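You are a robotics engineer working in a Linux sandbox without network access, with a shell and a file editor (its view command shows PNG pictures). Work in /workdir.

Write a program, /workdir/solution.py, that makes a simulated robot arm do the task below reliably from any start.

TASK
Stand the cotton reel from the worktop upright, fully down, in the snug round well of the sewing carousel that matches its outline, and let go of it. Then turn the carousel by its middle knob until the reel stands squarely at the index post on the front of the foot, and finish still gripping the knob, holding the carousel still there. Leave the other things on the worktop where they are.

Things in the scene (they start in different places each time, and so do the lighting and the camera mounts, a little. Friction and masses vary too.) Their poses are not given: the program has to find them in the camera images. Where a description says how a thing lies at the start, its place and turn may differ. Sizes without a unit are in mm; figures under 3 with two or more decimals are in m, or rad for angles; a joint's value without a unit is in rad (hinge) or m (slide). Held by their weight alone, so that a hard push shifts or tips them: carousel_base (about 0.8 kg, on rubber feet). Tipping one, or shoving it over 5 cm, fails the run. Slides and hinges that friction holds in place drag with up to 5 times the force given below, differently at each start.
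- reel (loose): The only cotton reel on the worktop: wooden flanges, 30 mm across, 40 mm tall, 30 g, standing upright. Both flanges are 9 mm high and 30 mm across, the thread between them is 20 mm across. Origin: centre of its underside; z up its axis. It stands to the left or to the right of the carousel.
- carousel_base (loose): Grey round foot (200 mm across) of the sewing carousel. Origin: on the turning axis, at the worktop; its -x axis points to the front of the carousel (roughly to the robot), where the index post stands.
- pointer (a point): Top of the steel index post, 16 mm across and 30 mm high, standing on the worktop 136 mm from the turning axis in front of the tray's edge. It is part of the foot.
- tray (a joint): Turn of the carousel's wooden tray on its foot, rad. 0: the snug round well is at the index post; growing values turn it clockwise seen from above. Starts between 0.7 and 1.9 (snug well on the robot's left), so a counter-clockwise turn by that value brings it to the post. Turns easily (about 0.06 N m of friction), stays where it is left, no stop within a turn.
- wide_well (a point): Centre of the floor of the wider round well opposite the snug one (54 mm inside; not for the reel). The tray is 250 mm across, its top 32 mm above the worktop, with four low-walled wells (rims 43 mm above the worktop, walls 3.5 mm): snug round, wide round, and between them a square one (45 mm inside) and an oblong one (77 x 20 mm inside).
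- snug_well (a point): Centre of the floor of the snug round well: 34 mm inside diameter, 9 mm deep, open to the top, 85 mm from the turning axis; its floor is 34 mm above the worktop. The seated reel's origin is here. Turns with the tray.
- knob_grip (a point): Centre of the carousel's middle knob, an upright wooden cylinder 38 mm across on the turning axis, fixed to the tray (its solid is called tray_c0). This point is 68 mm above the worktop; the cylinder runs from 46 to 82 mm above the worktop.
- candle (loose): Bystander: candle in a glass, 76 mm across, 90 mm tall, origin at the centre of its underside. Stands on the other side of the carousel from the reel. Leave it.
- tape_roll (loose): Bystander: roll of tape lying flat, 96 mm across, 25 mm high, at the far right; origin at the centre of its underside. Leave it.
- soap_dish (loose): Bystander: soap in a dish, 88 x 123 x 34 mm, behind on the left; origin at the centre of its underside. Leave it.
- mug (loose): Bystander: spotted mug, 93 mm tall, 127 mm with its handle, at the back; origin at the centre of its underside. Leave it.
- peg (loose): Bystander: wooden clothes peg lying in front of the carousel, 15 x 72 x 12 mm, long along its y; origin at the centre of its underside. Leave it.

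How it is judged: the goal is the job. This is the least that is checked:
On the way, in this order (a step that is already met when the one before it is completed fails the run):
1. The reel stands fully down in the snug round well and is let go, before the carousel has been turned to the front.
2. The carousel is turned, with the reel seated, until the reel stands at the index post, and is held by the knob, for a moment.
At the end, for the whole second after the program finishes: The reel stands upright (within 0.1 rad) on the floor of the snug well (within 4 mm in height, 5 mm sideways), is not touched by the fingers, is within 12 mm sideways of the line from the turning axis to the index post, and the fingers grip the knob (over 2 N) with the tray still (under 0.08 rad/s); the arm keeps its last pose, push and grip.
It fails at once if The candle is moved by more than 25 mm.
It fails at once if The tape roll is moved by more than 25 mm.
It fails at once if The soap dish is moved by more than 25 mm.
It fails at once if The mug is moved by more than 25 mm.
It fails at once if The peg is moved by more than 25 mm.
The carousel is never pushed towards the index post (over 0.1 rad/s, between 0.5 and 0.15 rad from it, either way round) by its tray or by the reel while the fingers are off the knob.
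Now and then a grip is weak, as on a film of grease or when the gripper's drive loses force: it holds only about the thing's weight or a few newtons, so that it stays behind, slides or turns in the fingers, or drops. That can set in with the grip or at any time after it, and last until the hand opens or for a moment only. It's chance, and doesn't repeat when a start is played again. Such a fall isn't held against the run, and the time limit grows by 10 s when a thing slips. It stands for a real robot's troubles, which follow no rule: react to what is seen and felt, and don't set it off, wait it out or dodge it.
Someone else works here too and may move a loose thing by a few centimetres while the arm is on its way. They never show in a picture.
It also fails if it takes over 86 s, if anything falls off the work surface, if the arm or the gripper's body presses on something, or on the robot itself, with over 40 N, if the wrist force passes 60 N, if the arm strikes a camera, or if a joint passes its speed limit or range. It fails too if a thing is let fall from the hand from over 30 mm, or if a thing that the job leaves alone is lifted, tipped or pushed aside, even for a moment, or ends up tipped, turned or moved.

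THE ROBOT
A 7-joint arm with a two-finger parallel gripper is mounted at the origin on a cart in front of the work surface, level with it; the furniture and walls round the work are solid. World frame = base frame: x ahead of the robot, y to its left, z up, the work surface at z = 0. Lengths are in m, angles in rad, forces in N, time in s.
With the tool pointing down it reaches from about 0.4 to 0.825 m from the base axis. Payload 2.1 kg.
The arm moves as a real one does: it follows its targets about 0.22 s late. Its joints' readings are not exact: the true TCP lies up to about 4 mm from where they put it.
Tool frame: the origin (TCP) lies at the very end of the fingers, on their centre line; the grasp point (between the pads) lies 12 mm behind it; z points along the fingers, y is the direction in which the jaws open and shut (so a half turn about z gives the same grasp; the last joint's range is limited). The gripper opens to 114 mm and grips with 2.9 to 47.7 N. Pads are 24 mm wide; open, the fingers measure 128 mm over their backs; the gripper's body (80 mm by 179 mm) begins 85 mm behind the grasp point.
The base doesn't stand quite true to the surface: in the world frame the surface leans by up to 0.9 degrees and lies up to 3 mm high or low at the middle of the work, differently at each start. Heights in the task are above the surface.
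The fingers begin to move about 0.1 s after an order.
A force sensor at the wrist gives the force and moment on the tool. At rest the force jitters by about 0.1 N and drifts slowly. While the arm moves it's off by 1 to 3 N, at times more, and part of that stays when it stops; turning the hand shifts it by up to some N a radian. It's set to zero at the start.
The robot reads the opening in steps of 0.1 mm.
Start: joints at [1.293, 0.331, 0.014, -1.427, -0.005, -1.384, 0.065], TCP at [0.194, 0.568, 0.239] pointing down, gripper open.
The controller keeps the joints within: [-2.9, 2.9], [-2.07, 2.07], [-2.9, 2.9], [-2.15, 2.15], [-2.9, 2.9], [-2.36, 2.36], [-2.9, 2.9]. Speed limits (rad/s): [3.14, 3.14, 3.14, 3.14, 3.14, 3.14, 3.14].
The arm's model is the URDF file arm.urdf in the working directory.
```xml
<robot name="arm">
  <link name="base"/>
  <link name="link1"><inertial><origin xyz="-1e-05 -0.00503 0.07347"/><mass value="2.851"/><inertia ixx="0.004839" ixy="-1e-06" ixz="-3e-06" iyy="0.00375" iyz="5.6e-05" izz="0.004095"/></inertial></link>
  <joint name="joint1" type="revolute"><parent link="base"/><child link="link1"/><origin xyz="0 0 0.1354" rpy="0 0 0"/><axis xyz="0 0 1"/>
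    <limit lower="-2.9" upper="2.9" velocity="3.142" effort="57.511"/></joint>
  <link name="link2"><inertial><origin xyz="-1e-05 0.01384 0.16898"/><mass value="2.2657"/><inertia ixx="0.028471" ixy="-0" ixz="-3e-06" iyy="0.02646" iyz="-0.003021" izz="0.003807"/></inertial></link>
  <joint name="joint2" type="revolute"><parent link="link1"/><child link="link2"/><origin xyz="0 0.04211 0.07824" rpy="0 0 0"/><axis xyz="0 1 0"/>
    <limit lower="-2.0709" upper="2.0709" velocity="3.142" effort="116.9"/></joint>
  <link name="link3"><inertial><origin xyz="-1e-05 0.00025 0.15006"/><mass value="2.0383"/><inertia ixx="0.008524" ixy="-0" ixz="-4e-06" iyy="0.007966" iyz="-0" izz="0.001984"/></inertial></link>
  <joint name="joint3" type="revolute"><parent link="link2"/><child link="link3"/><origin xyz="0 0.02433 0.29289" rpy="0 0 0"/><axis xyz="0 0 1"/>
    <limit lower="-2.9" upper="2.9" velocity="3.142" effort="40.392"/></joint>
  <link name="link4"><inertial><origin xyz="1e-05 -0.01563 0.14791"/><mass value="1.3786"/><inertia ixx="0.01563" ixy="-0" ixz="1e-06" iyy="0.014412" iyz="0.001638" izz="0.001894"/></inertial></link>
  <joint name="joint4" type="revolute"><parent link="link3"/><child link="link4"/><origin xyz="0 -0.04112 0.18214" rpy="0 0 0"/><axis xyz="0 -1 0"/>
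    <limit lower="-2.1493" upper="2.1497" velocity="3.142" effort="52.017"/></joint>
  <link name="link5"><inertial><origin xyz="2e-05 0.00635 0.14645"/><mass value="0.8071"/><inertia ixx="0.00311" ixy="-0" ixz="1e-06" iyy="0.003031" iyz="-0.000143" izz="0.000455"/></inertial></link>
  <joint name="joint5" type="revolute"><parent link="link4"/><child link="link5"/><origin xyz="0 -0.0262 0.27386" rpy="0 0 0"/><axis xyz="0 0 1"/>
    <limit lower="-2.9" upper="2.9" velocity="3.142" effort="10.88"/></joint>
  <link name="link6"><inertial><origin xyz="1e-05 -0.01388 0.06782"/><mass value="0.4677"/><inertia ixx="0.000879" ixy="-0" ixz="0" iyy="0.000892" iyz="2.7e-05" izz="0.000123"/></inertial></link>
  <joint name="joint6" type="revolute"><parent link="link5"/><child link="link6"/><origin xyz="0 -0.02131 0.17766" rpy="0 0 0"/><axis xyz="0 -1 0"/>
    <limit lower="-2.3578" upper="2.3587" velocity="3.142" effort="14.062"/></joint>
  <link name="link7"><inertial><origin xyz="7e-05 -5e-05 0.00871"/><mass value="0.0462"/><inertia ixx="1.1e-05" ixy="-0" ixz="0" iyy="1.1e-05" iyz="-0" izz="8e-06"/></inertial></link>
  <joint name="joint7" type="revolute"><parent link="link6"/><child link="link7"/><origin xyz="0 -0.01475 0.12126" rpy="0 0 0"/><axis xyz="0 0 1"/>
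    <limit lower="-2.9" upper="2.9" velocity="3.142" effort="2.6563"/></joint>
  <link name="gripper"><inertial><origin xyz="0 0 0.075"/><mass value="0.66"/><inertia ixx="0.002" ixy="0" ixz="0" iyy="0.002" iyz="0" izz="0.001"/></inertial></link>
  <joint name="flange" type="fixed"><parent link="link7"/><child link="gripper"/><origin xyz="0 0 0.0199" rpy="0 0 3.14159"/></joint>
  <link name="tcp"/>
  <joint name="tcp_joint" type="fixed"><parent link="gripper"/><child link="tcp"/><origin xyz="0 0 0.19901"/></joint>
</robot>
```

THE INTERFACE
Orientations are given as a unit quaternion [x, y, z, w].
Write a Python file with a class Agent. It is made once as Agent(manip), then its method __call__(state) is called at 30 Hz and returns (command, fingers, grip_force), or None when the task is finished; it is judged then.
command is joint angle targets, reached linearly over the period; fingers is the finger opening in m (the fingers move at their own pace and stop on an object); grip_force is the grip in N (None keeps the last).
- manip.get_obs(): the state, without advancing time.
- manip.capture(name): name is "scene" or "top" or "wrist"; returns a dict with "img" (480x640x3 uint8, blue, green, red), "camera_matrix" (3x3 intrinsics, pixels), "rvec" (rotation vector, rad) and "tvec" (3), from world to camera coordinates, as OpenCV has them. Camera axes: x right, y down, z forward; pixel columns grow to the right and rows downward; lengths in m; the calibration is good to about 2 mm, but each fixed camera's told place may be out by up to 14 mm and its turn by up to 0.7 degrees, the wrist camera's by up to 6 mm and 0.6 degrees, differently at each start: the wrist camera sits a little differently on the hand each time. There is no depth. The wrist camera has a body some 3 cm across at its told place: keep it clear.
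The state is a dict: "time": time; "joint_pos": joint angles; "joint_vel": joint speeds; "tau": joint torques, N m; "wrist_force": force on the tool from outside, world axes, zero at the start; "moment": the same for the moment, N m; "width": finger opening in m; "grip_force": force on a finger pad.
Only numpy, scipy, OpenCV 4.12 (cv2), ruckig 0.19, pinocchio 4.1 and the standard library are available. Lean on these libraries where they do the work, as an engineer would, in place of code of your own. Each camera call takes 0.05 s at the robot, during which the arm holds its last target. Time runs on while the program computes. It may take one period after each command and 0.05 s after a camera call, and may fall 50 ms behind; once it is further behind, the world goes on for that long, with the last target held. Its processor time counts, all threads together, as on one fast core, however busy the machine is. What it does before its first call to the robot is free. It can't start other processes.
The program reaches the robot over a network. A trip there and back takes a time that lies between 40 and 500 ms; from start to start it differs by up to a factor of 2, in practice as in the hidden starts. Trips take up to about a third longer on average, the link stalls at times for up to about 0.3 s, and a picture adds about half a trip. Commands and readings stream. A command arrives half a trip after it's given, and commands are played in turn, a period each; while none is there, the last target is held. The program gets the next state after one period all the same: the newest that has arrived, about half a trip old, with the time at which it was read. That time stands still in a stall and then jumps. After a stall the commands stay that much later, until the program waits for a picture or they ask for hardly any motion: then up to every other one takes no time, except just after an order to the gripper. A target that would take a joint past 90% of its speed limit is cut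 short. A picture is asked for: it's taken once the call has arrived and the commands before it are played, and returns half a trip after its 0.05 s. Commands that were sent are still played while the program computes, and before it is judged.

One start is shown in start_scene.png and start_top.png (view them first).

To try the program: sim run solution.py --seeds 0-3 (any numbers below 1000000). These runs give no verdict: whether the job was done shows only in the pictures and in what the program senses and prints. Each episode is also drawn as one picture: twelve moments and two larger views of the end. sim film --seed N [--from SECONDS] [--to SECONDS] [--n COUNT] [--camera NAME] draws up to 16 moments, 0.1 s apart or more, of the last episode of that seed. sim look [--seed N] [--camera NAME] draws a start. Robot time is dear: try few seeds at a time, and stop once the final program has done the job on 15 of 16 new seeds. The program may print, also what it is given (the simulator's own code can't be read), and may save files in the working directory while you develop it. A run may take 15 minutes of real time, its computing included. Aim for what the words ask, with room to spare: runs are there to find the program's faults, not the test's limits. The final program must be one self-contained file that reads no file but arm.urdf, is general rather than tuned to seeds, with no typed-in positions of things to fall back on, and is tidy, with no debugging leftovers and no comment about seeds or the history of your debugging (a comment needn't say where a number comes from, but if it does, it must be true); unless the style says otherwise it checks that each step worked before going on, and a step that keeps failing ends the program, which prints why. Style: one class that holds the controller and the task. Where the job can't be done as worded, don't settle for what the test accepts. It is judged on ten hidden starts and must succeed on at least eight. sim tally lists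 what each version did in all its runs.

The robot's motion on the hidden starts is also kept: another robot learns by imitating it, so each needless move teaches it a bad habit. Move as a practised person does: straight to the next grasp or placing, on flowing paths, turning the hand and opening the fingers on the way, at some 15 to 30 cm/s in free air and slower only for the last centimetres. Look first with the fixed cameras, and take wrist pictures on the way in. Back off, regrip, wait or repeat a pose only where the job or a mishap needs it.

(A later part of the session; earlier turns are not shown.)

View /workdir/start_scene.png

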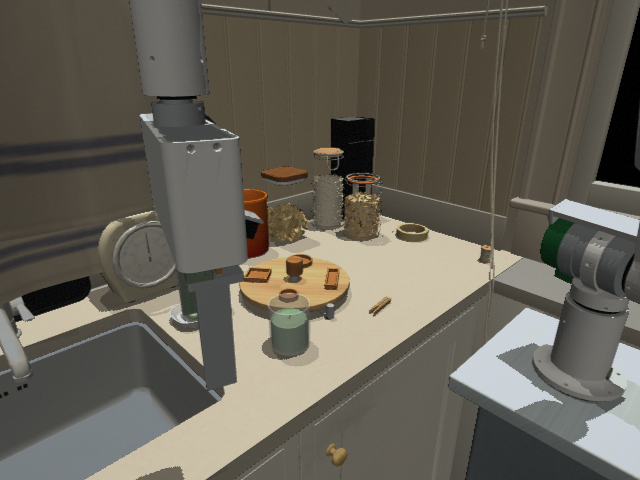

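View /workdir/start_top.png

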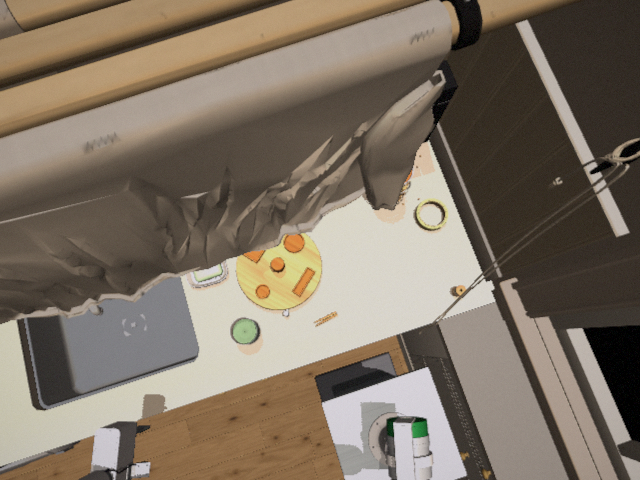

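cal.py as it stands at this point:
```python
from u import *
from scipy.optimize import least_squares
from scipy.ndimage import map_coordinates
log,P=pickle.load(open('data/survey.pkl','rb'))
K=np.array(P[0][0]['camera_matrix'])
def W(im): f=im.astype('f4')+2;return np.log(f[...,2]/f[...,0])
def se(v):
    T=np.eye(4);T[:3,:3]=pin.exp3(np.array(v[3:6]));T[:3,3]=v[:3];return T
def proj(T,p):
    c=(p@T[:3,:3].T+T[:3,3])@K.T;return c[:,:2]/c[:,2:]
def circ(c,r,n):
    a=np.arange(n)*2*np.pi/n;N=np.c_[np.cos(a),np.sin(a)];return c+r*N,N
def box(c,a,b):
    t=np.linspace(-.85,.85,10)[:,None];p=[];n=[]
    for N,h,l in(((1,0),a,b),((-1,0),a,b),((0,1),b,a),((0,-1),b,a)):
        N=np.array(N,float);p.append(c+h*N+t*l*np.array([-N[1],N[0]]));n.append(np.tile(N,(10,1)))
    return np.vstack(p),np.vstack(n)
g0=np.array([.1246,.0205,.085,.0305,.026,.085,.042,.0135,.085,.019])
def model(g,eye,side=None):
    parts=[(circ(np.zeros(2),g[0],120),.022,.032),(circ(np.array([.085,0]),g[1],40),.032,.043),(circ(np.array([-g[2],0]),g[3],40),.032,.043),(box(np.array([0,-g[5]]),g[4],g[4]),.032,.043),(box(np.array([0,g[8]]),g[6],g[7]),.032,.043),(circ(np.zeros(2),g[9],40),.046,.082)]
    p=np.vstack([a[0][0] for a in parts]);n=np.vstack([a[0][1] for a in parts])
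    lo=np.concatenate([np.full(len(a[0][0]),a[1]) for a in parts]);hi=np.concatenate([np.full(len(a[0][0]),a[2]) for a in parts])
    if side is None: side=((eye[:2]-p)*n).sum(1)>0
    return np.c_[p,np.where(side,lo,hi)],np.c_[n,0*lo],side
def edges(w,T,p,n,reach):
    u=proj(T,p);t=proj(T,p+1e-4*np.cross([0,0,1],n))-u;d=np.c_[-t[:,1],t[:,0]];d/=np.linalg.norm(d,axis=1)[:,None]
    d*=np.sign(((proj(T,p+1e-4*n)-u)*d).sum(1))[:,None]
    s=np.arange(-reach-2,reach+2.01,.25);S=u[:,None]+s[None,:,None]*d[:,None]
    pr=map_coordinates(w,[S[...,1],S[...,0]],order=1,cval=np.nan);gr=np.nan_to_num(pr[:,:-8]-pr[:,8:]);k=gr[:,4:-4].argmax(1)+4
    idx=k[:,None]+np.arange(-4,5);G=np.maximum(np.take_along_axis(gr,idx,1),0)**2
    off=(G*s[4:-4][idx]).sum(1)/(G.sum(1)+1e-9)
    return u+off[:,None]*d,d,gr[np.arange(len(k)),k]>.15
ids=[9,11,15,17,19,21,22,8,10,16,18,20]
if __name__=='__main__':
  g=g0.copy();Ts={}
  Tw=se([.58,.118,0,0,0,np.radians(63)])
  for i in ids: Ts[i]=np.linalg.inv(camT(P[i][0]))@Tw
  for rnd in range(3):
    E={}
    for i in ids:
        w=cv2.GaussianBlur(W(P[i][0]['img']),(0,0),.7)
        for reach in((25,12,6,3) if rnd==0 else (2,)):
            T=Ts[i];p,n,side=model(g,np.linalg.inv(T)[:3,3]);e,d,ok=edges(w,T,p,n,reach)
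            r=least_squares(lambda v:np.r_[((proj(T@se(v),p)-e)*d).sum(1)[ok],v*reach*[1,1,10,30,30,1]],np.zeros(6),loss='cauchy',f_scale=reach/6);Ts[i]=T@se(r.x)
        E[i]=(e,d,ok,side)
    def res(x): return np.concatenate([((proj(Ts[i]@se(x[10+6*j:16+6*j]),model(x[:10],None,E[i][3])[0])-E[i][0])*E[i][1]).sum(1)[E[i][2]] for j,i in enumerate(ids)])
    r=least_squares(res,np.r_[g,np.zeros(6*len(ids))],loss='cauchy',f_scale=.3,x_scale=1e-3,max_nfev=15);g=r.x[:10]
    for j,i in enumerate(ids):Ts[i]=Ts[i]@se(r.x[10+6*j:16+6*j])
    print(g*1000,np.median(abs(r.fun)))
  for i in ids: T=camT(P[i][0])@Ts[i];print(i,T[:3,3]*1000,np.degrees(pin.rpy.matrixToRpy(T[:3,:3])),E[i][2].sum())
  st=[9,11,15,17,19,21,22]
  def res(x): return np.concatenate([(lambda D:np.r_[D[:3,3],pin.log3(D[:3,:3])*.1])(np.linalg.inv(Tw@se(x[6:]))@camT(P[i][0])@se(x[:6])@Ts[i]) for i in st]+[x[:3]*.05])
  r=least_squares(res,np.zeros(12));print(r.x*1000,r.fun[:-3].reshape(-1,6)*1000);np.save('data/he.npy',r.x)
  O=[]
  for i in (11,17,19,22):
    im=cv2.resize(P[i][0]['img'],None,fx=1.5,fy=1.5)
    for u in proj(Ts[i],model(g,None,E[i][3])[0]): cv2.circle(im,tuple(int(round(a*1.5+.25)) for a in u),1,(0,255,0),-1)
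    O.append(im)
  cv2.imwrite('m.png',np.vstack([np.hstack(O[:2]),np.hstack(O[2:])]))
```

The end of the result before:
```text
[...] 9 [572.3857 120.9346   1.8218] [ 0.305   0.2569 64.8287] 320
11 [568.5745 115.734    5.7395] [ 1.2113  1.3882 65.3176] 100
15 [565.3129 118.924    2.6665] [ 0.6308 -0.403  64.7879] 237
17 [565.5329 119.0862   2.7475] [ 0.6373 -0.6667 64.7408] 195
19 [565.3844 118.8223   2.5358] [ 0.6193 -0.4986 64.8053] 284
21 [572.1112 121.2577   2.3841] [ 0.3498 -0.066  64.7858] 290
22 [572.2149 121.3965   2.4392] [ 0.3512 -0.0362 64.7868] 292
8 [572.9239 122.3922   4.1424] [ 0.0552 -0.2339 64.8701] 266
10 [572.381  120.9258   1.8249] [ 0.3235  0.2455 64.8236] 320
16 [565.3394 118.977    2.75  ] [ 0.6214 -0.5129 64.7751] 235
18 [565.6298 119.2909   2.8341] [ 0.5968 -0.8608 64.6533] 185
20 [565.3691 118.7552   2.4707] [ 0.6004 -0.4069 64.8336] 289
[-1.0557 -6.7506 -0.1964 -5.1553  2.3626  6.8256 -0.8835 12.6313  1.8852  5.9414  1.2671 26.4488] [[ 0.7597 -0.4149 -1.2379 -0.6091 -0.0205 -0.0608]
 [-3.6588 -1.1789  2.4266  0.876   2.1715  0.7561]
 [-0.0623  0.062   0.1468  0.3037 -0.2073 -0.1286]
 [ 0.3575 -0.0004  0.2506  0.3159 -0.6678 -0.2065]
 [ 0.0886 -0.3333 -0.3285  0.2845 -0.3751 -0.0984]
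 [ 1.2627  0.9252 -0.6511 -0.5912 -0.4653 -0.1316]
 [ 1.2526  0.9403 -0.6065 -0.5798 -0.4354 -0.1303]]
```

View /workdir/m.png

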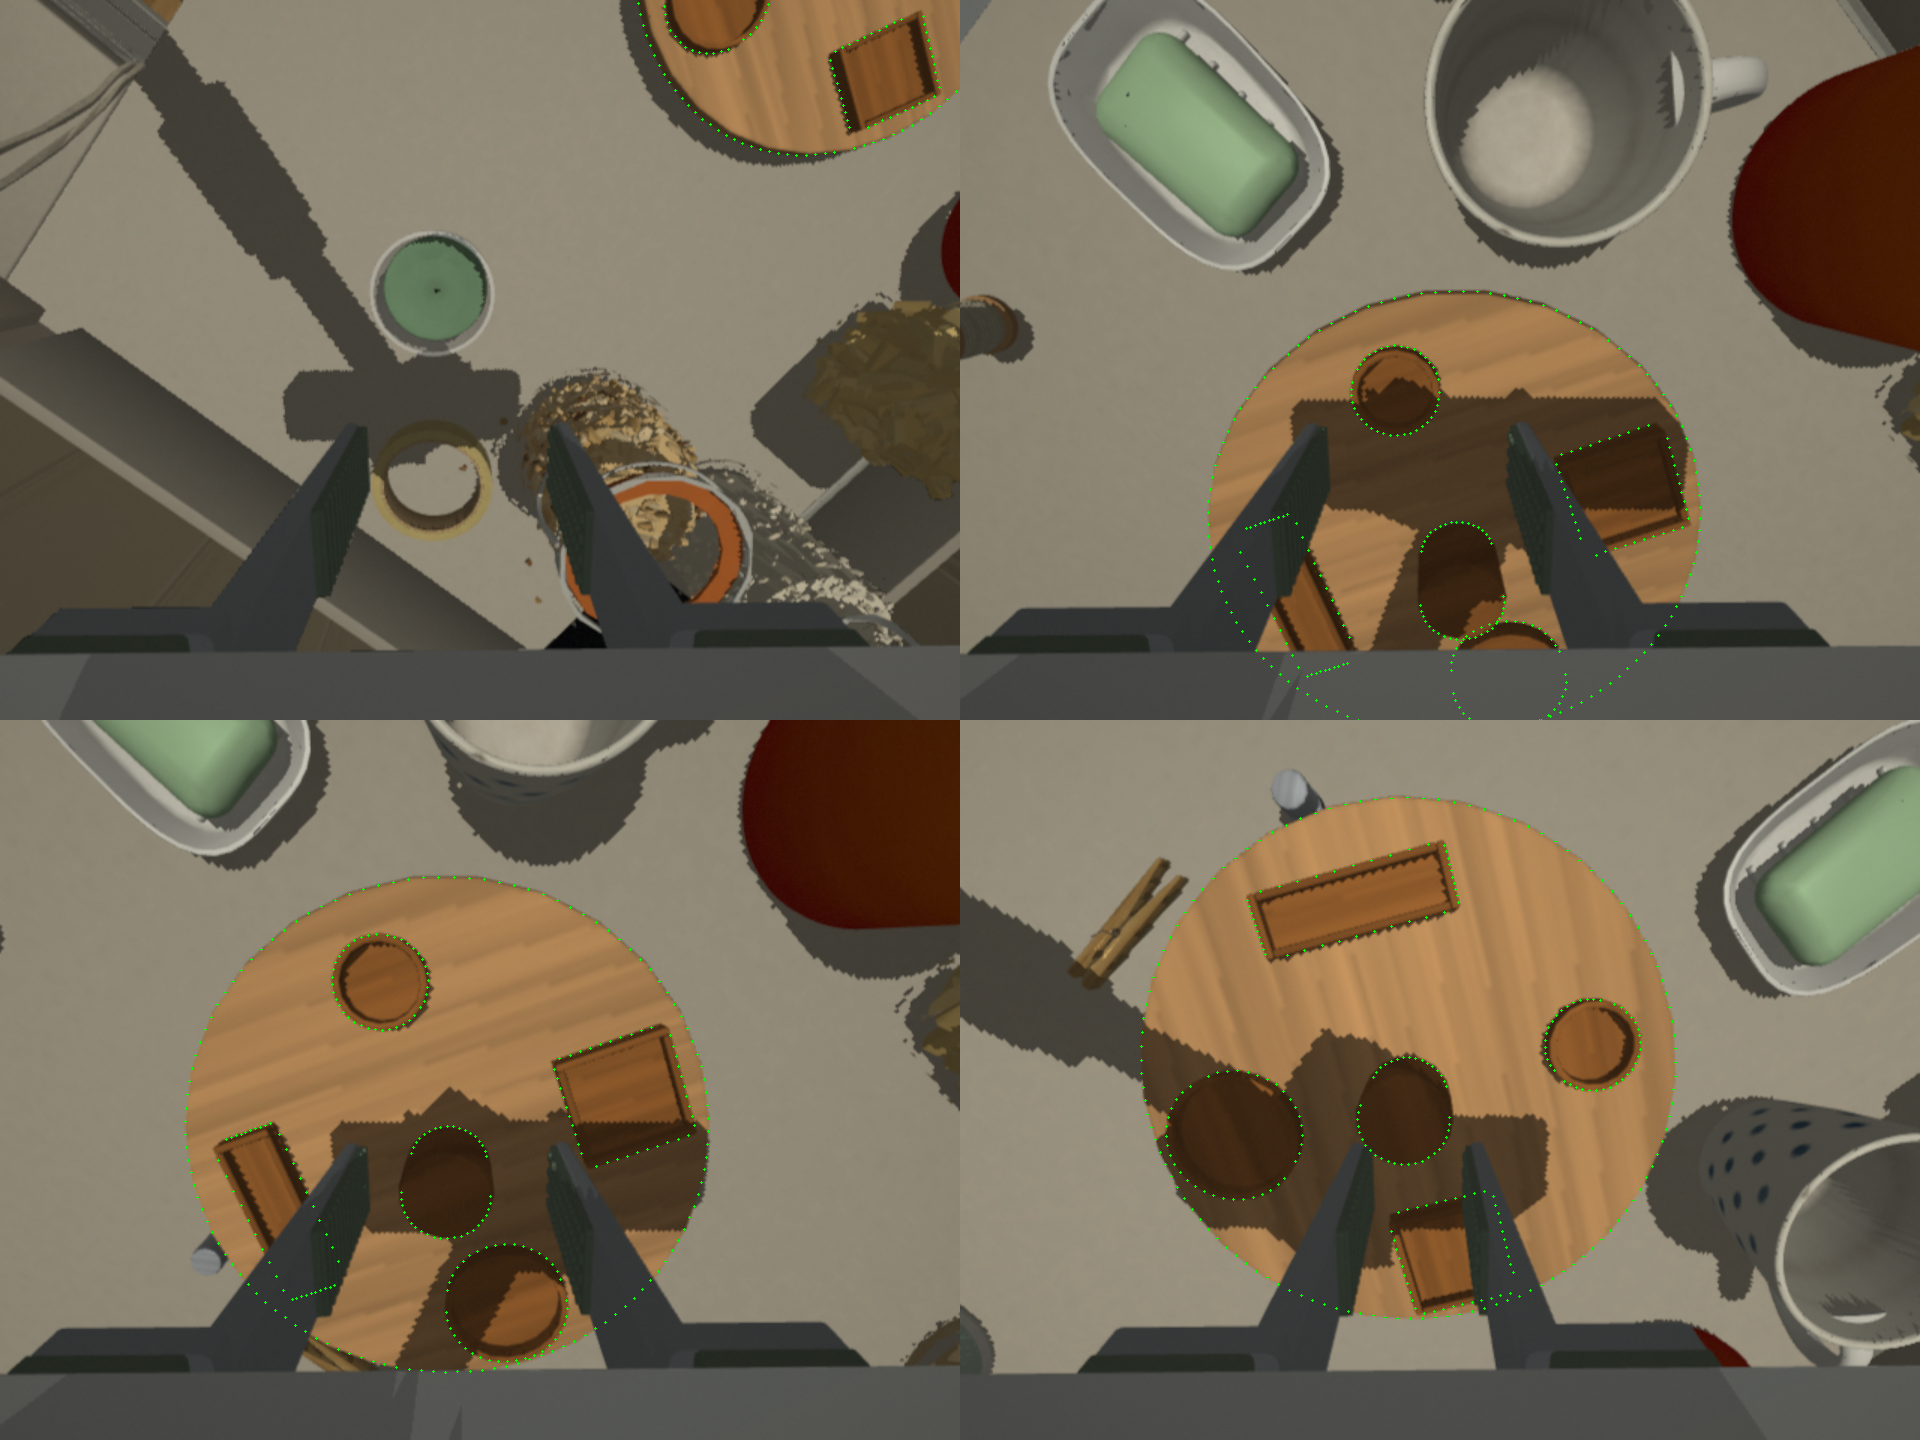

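```bash
cd /workdir; cat > cal2.py <<'E'
from cal import *
import cal
names='R Rs Dw Rw Hs Ds La Lb Do Rk klo khi tlo Dsn k1 thi'.split()
g0=np.array([.124,.020,.085,.030,.026,.085,.042,.0135,.085,.019,.046,.082,.022,.085,0,.043])
def model(g,eye,side=None):
    parts=[(circ(np.zeros(2),g[0],120),g[12],.032),(circ(np.array([g[13],0]),g[1],40),.032,g[15]),(circ(np.array([-g[2],0]),g[3],40),.032,g[15]),(box(np.array([0,-g[5]]),g[4],g[4]),.032,g[15]),(box(np.array([0,g[8]]),g[6],g[7]),.032,g[15]),(circ(np.zeros(2),g[9],40),g[10],g[11])]
    p=np.vstack([a[0][0] for a in parts]);n=np.vstack([a[0][1] for a in parts])
    lo=np.concatenate([np.full(len(a[0][0]),a[1]) for a in parts]);hi=np.concatenate([np.full(len(a[0][0]),a[2]) for a in parts])
    if side is None: side=((eye[:2]-p)*n).sum(1)>0
    return np.c_[p,np.where(side,lo,hi)],np.c_[n,0*lo],side
ids=[8,10,16,18,20,22]
g=g0.copy();Tw=se([.568,.12,0.002,0,0,np.radians(64.8)]);Ts={i:np.linalg.inv(camT(P[i][0]))@Tw for i in ids};N=len(g)
def pd(T,p,k):
    u=proj(T,p);x=(u-K[:2,2]);return u+x*(k*10*(x**2).sum(1)/375**2)[:,None]
for rnd in range(3):
    E={}
    for i in ids:
        w=cv2.GaussianBlur(W(P[i][0]['img']),(0,0),.7)
        for reach in((12,6,3) if rnd==0 else (2,)):
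            T=Ts[i];p,n,side=model(g,np.linalg.inv(T)[:3,3]);e,d,ok=edges(w,T,p,n,reach)
            if rnd==0:
              r=least_squares(lambda v:np.r_[((proj(T@se(v),p)-e)*d).sum(1)[ok],v*reach*[1,1,10,30,30,1]],np.zeros(6),loss='cauchy',f_scale=reach/6);Ts[i]=T@se(r.x)
        E[i]=(e,d,ok,side)
    def res(x): return np.concatenate([((pd(Ts[i]@se(x[N+6*j:N+6+6*j]),model(x[:N],None,E[i][3])[0],x[14])-E[i][0])*E[i][1]).sum(1)[E[i][2]] for j,i in enumerate(ids)]+[(x[[5,8]]-.085)*1e4])
    r=least_squares(res,np.r_[g,np.zeros(6*len(ids))],loss='soft_l1',f_scale=.3,x_scale=1e-3,max_nfev=25);g=r.x[:N]
    for j,i in enumerate(ids):Ts[i]=Ts[i]@se(r.x[N+6*j:N+6+6*j])
    print(dict(zip(names,np.round(g*1000,2).tolist())),np.median(abs(r.fun)))
for i in ids: T=camT(P[i][0])@Ts[i];print(i,T[:3,3]*1000,np.degrees(pin.rpy.matrixToRpy(T[:3,:3])),E[i][2].sum())
def res(x): return np.concatenate([(lambda D:np.r_[D[:3,3],pin.log3(D[:3,:3])*.1])(np.linalg.inv(Tw@se(x[6:]))@camT(P[i][0])@se(x[:6])@Ts[i]) for i in ids]+[x[:3]*.05])
r=least_squares(res,np.zeros(12));print(r.x*1000,r.fun[:-3].reshape(-1,6)*1000);np.save('data/he.npy',r.x)
O=[]
for i in (10,22):
    w=cv2.applyColorMap(np.clip(W(P[i][0]['img'])*130+20,0,255).astype('u1'),cv2.COLORMAP_TURBO)
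    im=cv2.resize(w,None,fx=4,fy=4)
    for u in proj(Ts[i],model(g,None,E[i][3])[0]): cv2.circle(im,tuple(int(round(a*4+1.5)) for a in u),2,(0,0,0),-1)
    O.append(im[100:1500,450:1950] if i==22 else im[0:1400,800:2000])
cv2.imwrite('m.png',np.hstack(O))
E
python3 cal2.py
```

View /workdir/m.png

```text
{'R': 123.6, 'Rs': 19.75, 'Dw': 83.37, 'Rw': 29.75, 'Hs': 25.57, 'Ds': 85.02, 'La': 41.66, 'Lb': 13.16, 'Do': 84.98, 'Rk': 18.19, 'klo': 48.74, 'khi': 79.62, 'tlo': 18.0, 'Dsn': 84.85, 'k1': -1.52, 'thi': 43.03} 0.21488757519716556
{'R': 123.6, 'Rs': 19.76, 'Dw': 83.34, 'Rw': 29.76, 'Hs': 25.61, 'Ds': 85.02, 'La': 41.67, 'Lb': 13.18, 'Do': 84.98, 'Rk': 18.27, 'klo': 48.96, 'khi': 79.24, 'tlo': 18.21, 'Dsn': 84.85, 'k1': -1.7, 'thi': 42.93} 0.20873919357856263
{'R': 123.59, 'Rs': 19.76, 'Dw': 83.34, 'Rw': 29.76, 'Hs': 25.6, 'Ds': 85.02, 'La': 41.68, 'Lb': 13.18, 'Do': 84.98, 'Rk': 18.27, 'klo': 48.96, 'khi': 79.23, 'tlo': 18.15, 'Dsn': 84.85, 'k1': -1.65, 'thi': 42.93} 0.2094863545477049
8 [572.2128 122.3891   6.8578] [ 0.2407  0.3427 64.6571] 266
10 [571.9816 121.254    3.5724] [ 0.5975 -0.1128 64.8091] 320
16 [565.482  119.1022   4.13  ] [ 0.6516 -0.3641 64.8018] 235
18 [565.6345 119.0102   4.0111] [ 0.6696 -0.1993 64.7646] 189
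20 [565.5024 118.9929   3.6558] [ 0.6898 -0.4151 64.8108] 289
22 [571.9367 121.5732   3.6167] [ 0.4704 -0.0046 64.7774] 292
[-4.1815 -3.8327 -0.9629  1.8931  8.6029  2.6002  2.8554  1.832   1.9245  5.6881 -6.0765 -0.9103] [[ 0.2029  0.1402  1.1495  0.1253  0.3289 -0.2016]
 [-0.014  -0.1476 -0.0025  0.5908 -0.4989  0.0688]
 [ 0.0162 -0.1319  0.0256 -0.3405  0.097   0.0578]
 [ 0.0468  0.053  -0.0937 -0.3094  0.3836 -0.0111]
 [-0.0396  0.0461 -0.5601 -0.2739  0.0063  0.0738]
 [-0.2123  0.0402 -0.5187  0.2077 -0.3168  0.0123]]
```

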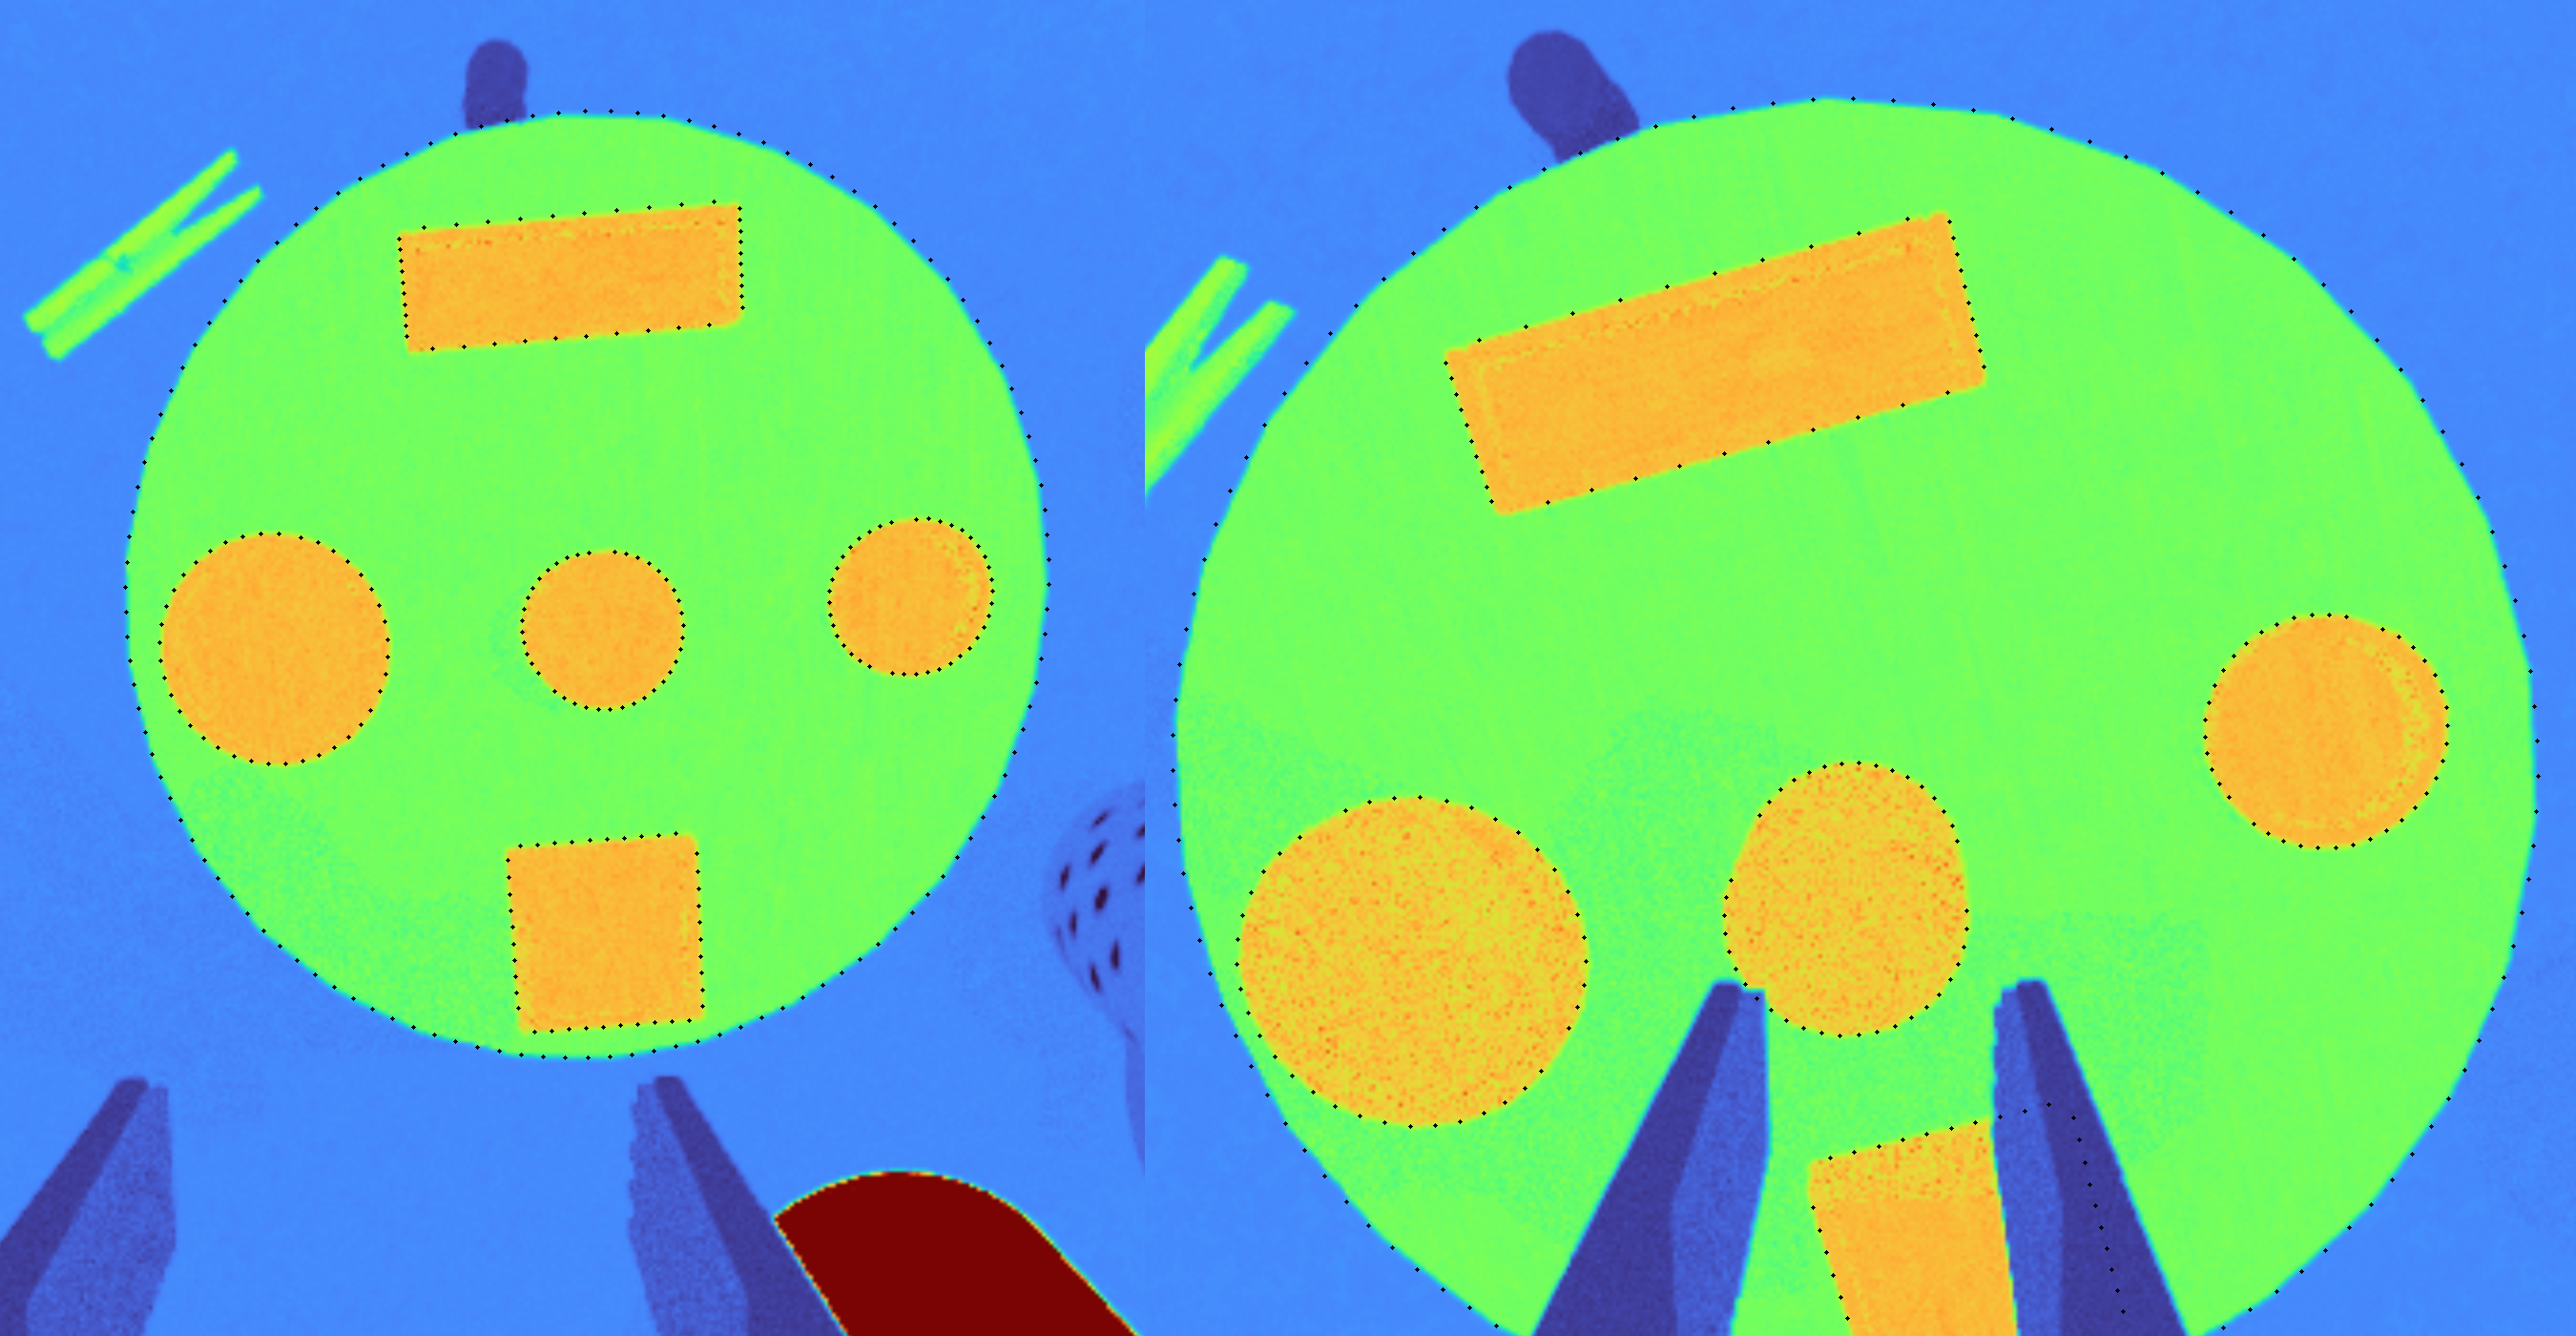

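```bash
cd /workdir; cat > cal3.py <<'E'
from cal import *
he=np.load('data/he.npy')[:6]
Tn=np.eye(4);a=np.arctan(.25);Tn[:3,:3]=pin.exp3(np.zeros(3));Tn=np.mean([np.linalg.inv(fk(P[i][2]))@camT(P[i][0]) for i in(0,4,6,14,16)],0);print(Tn,pin.log3(Tn[:3,:3]))
Tc=Tn@se(he)
names='xt t0 xb t1 zb xp zp tp xbody dz'.split()
g0=np.array([.011,.007,.014,.012,-.085,.011,-.001,0,.04,0])
def model(g,w):
    xt,t0,xb,t1,zb,xp,zp,tp,xbody,dz=g;h=w/2;p=[];n=[]
    def seg(a,b,k,out,lo=.08,hi=.92):
        a,b=np.array(a),np.array(b);t=np.linspace(lo,hi,k)[:,None];p.append(a+t*(b-a));n.append(np.tile(b-a,(k,1))*out)
    for s in(-1,1):
        seg((xt,s*(h+t0),0),(xb,s*(h+t1),zb),24,s)
        seg((xt,s*(h+t0-.003),0),(xt,s*(h+t0),0),3,s,.2,.6)
        seg((xb,s*(h+t1),zb),(xb,s*(h+t1+.025),zb),8,s,.15)
        seg((-xp,s*(h+tp),zp),(xp,s*(h+tp),zp),8,s)
    seg((xbody,-h*.5,-.097),(xbody,h*.5,-.097),12,1)
    return np.vstack(p)-[0,0,dz],np.vstack(n)
def ed(w,T,p,t,reach):
    u=proj(T,p);t=proj(T,p+1e-3*t)-u;d=np.c_[t[:,1],-t[:,0]];d/=np.linalg.norm(d,axis=1)[:,None]
    s=np.arange(-reach-2,reach+2.01,.25);S=u[:,None]+s[None,:,None]*d[:,None]
    pr=map_coordinates(w,[S[...,1],S[...,0]],order=1,cval=np.nan);gr=-np.nan_to_num(pr[:,:-8]-pr[:,8:]);k=gr[:,4:-4].argmax(1)+4
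    idx=k[:,None]+np.arange(-4,5);G=np.maximum(np.take_along_axis(gr,idx,1),0)**2
    off=(G*s[4:-4][idx]).sum(1)/(G.sum(1)+1e-9)
    return u+off[:,None]*d,d,gr[np.arange(len(k)),k]>.08
def F(im): return cv2.GaussianBlur(W(im)+.25*np.log(im[...,2]+2.).astype('f4'),(0,0),.7)
T=np.linalg.inv(Tc);ids=[0,2,4,6,14,18,22,21];g=g0
for reach in(20,12,6,3,2,2):
    E={i:ed(F(P[i][0]['img']),T,*model(g,P[i][1]['width']),reach) for i in ids}
    r=least_squares(lambda x:np.concatenate([((proj(T,model(x,P[i][1]['width'])[0])-E[i][0])*E[i][1]).sum(1)[E[i][2]] for i in ids]+[(x-g)*30*reach]),g,loss='cauchy',f_scale=reach/6,x_scale=1e-3);g=r.x
    print(dict(zip(names,np.round(g*1000,2).tolist())),np.median(abs(r.fun)),len(r.fun))
O=[]
for i in (0,4,22):
    im=cv2.resize((255*(P[i][0]['img']/255)**.6).astype('u1'),None,fx=3,fy=3)
    for u in proj(T,model(g,P[i][1]['width'])[0]): cv2.circle(im,tuple(int(round(a*3+1)) for a in u),2,(0,0,255),-1)
    O.append(im[780:1400])
cv2.imwrite('m.png',np.vstack(O))
def ray(i,u,v):
    C=camT(P[i][0])@se(he);return C[:3,3],C[:3,:3]@np.linalg.solve(K,[u,v,1])
def tri(*A):
    M=0;b=0
    for a in A:
        o,r=ray(*a);r/=np.linalg.norm(r);N=np.eye(3)-np.outer(r,r);M=M+N;b=b+N@o
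    return np.linalg.solve(M,b)
def z(i,u,v,h=.003):
    o,r=ray(i,u,v);return o+r*(h-o[2])/r[2]
j=tri((11,438,375),(13,413,203));print('jar',j,[z(13,u,v,j[2]) for u,v in((341,203),(486,203),(413,132),(413,274))])
print('wall',z(11,55,215),z(11,350,430),z(13,530,267),z(13,260,400))
print('pot',[z(17,u,v) for u,v in((523,140),(540,85),(545,190))],[z(19,u,v) for u,v in((489,40),(510,95),(560,120))])
print('pot rim',[(h,z(9,495,380,h)) for h in(.15,.17,.19)])
print('jar2',z(13,470,105),[z(13,585,75,h) for h in(.2,.22,.24)], 'pasta',z(11,505,280),z(11,560,230))
for i in range(12):
    d=pickle.load(open(f'data/s{i}.pkl','rb'));im=d['scene']['img'].astype(int);w=W(im)
    m=((w>1.0)&(im[...,2]>70)).astype('u1');n,l,st,c=cv2.connectedComponentsWithStats(m);C=camT(d['scene'])
    p=np.linalg.solve(C,np.r_[j,1]);p=d['scene']['camera_matrix']@p[:3];p=p[:2]/p[2]
    k=[k for k in range(1,n) if st[k,2]>15 and abs(c[k]-p).max()<20];print(i,p,[st[a,:2]+st[a,2:4]/2-p for a in k])
E
python3 cal3.py
```

View /workdir/m.png

```text
[[ 0.0009 -0.9701 -0.2426  0.071 ]
 [ 1.      0.0003  0.0027  0.007 ]
 [-0.0025 -0.2426  0.9701 -0.1787]
 [ 0.      0.      0.      1.    ]] [-0.1944 -0.1903  1.5616]
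{'xt': 11.44, 't0': 6.82, 'xb': 12.38, 't1': 8.55, 'zb': -75.02, 'xp': 11.02, 'zp': -3.68, 'tp': -0.14, 'xbody': 43.3, 'dz': 0.8} 0.8750523676688589 627
{'xt': 11.91, 't0': 6.52, 'xb': 12.76, 't1': 9.05, 'zb': -78.9, 'xp': 11.01, 'zp': -3.03, 'tp': -0.29, 'xbody': 43.93, 'dz': 2.16} 0.8095545250669413 653
{'xt': 12.26, 't0': 6.27, 'xb': 12.95, 't1': 8.84, 'zb': -78.97, 'xp': 11.02, 'zp': -2.17, 'tp': -0.32, 'xbody': 43.92, 'dz': 3.16} 0.6583916890193187 609
{'xt': 12.34, 't0': 6.08, 'xb': 12.85, 't1': 8.81, 'zb': -78.75, 'xp': 11.02, 'zp': -2.49, 'tp': -0.46, 'xbody': 43.99, 'dz': 3.38} 0.5231366689296775 595
{'xt': 12.51, 't0': 5.96, 'xb': 11.81, 't1': 9.27, 'zb': -76.76, 'xp': 10.98, 'zp': -2.39, 'tp': -0.59, 'xbody': 44.21, 'dz': 3.88} 0.47331589927022644 592
{'xt': 12.45, 't0': 5.98, 'xb': 11.89, 't1': 9.23, 'zb': -76.96, 'xp': 11.21, 'zp': -0.6, 'tp': 0.01, 'xbody': 44.15, 'dz': 3.72} 0.44928997618622357 591
jar [ 0.6792 -0.2183  0.1822] [array([ 0.6366, -0.1945,  0.1822]), array([ 0.7225, -0.2379,  0.1822]), array([ 0.6968, -0.1745,  0.1822]), array([ 0.6597, -0.2615,  0.1822])]
wall [ 0.3254 -0.4     0.003 ] [ 0.7752 -0.4009  0.003 ] [ 0.8074 -0.394   0.003 ] [ 0.4328 -0.4066  0.003 ]
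pot [array([0.7822, 0.1358, 0.003 ]), array([0.8142, 0.1576, 0.003 ]), array([0.7717, 0.0942, 0.003 ])] [array([0.7807, 0.1505, 0.003 ]), array([0.7691, 0.1117, 0.003 ]), array([0.7847, 0.0723, 0.003 ])]
pot rim [(0.15, array([0.7722, 0.1345, 0.15  ])), (0.17, array([0.7551, 0.1317, 0.17  ])), (0.19, array([0.738 , 0.1288, 0.19  ]))]
jar2 [ 0.8088 -0.1901  0.003 ] [array([ 0.7924, -0.1886,  0.2   ]), array([ 0.7785, -0.1857,  0.22  ]), array([ 0.7646, -0.1828,  0.24  ])] pasta [ 0.7787 -0.1223  0.003 ] [ 0.7827 -0.0385  0.003 ]
0 [341.8764 165.6728] []
1 [369.5249 164.0912] [array([-7.0249,  4.9088]), array([-3.0249, 10.4088])]
2 [351.6656 161.3441] [array([1.3344, 8.6559])]
3 [362.9459 171.0416] [array([-0.9459,  1.4584])]
4 [360.2803 167.8399] [array([-0.2803,  0.1601])]
5 [368.6784 178.2988] [array([-2.6784,  0.7012])]
6 [364.1342 175.9537] [array([-10.1342,  -1.9537])]
7 [352.8443 176.4908] []
8 [364.7243 182.4294] [array([-0.7243, -2.9294])]
9 [343.8153 176.7095] [array([2.1847, 3.2905]), array([2.6847, 9.2905])]
10 [361.8484 170.5874] []
11 [362.1665 167.605 ] [array([1.3335, 3.395 ]), array([-0.6665,  7.395 ])]
```

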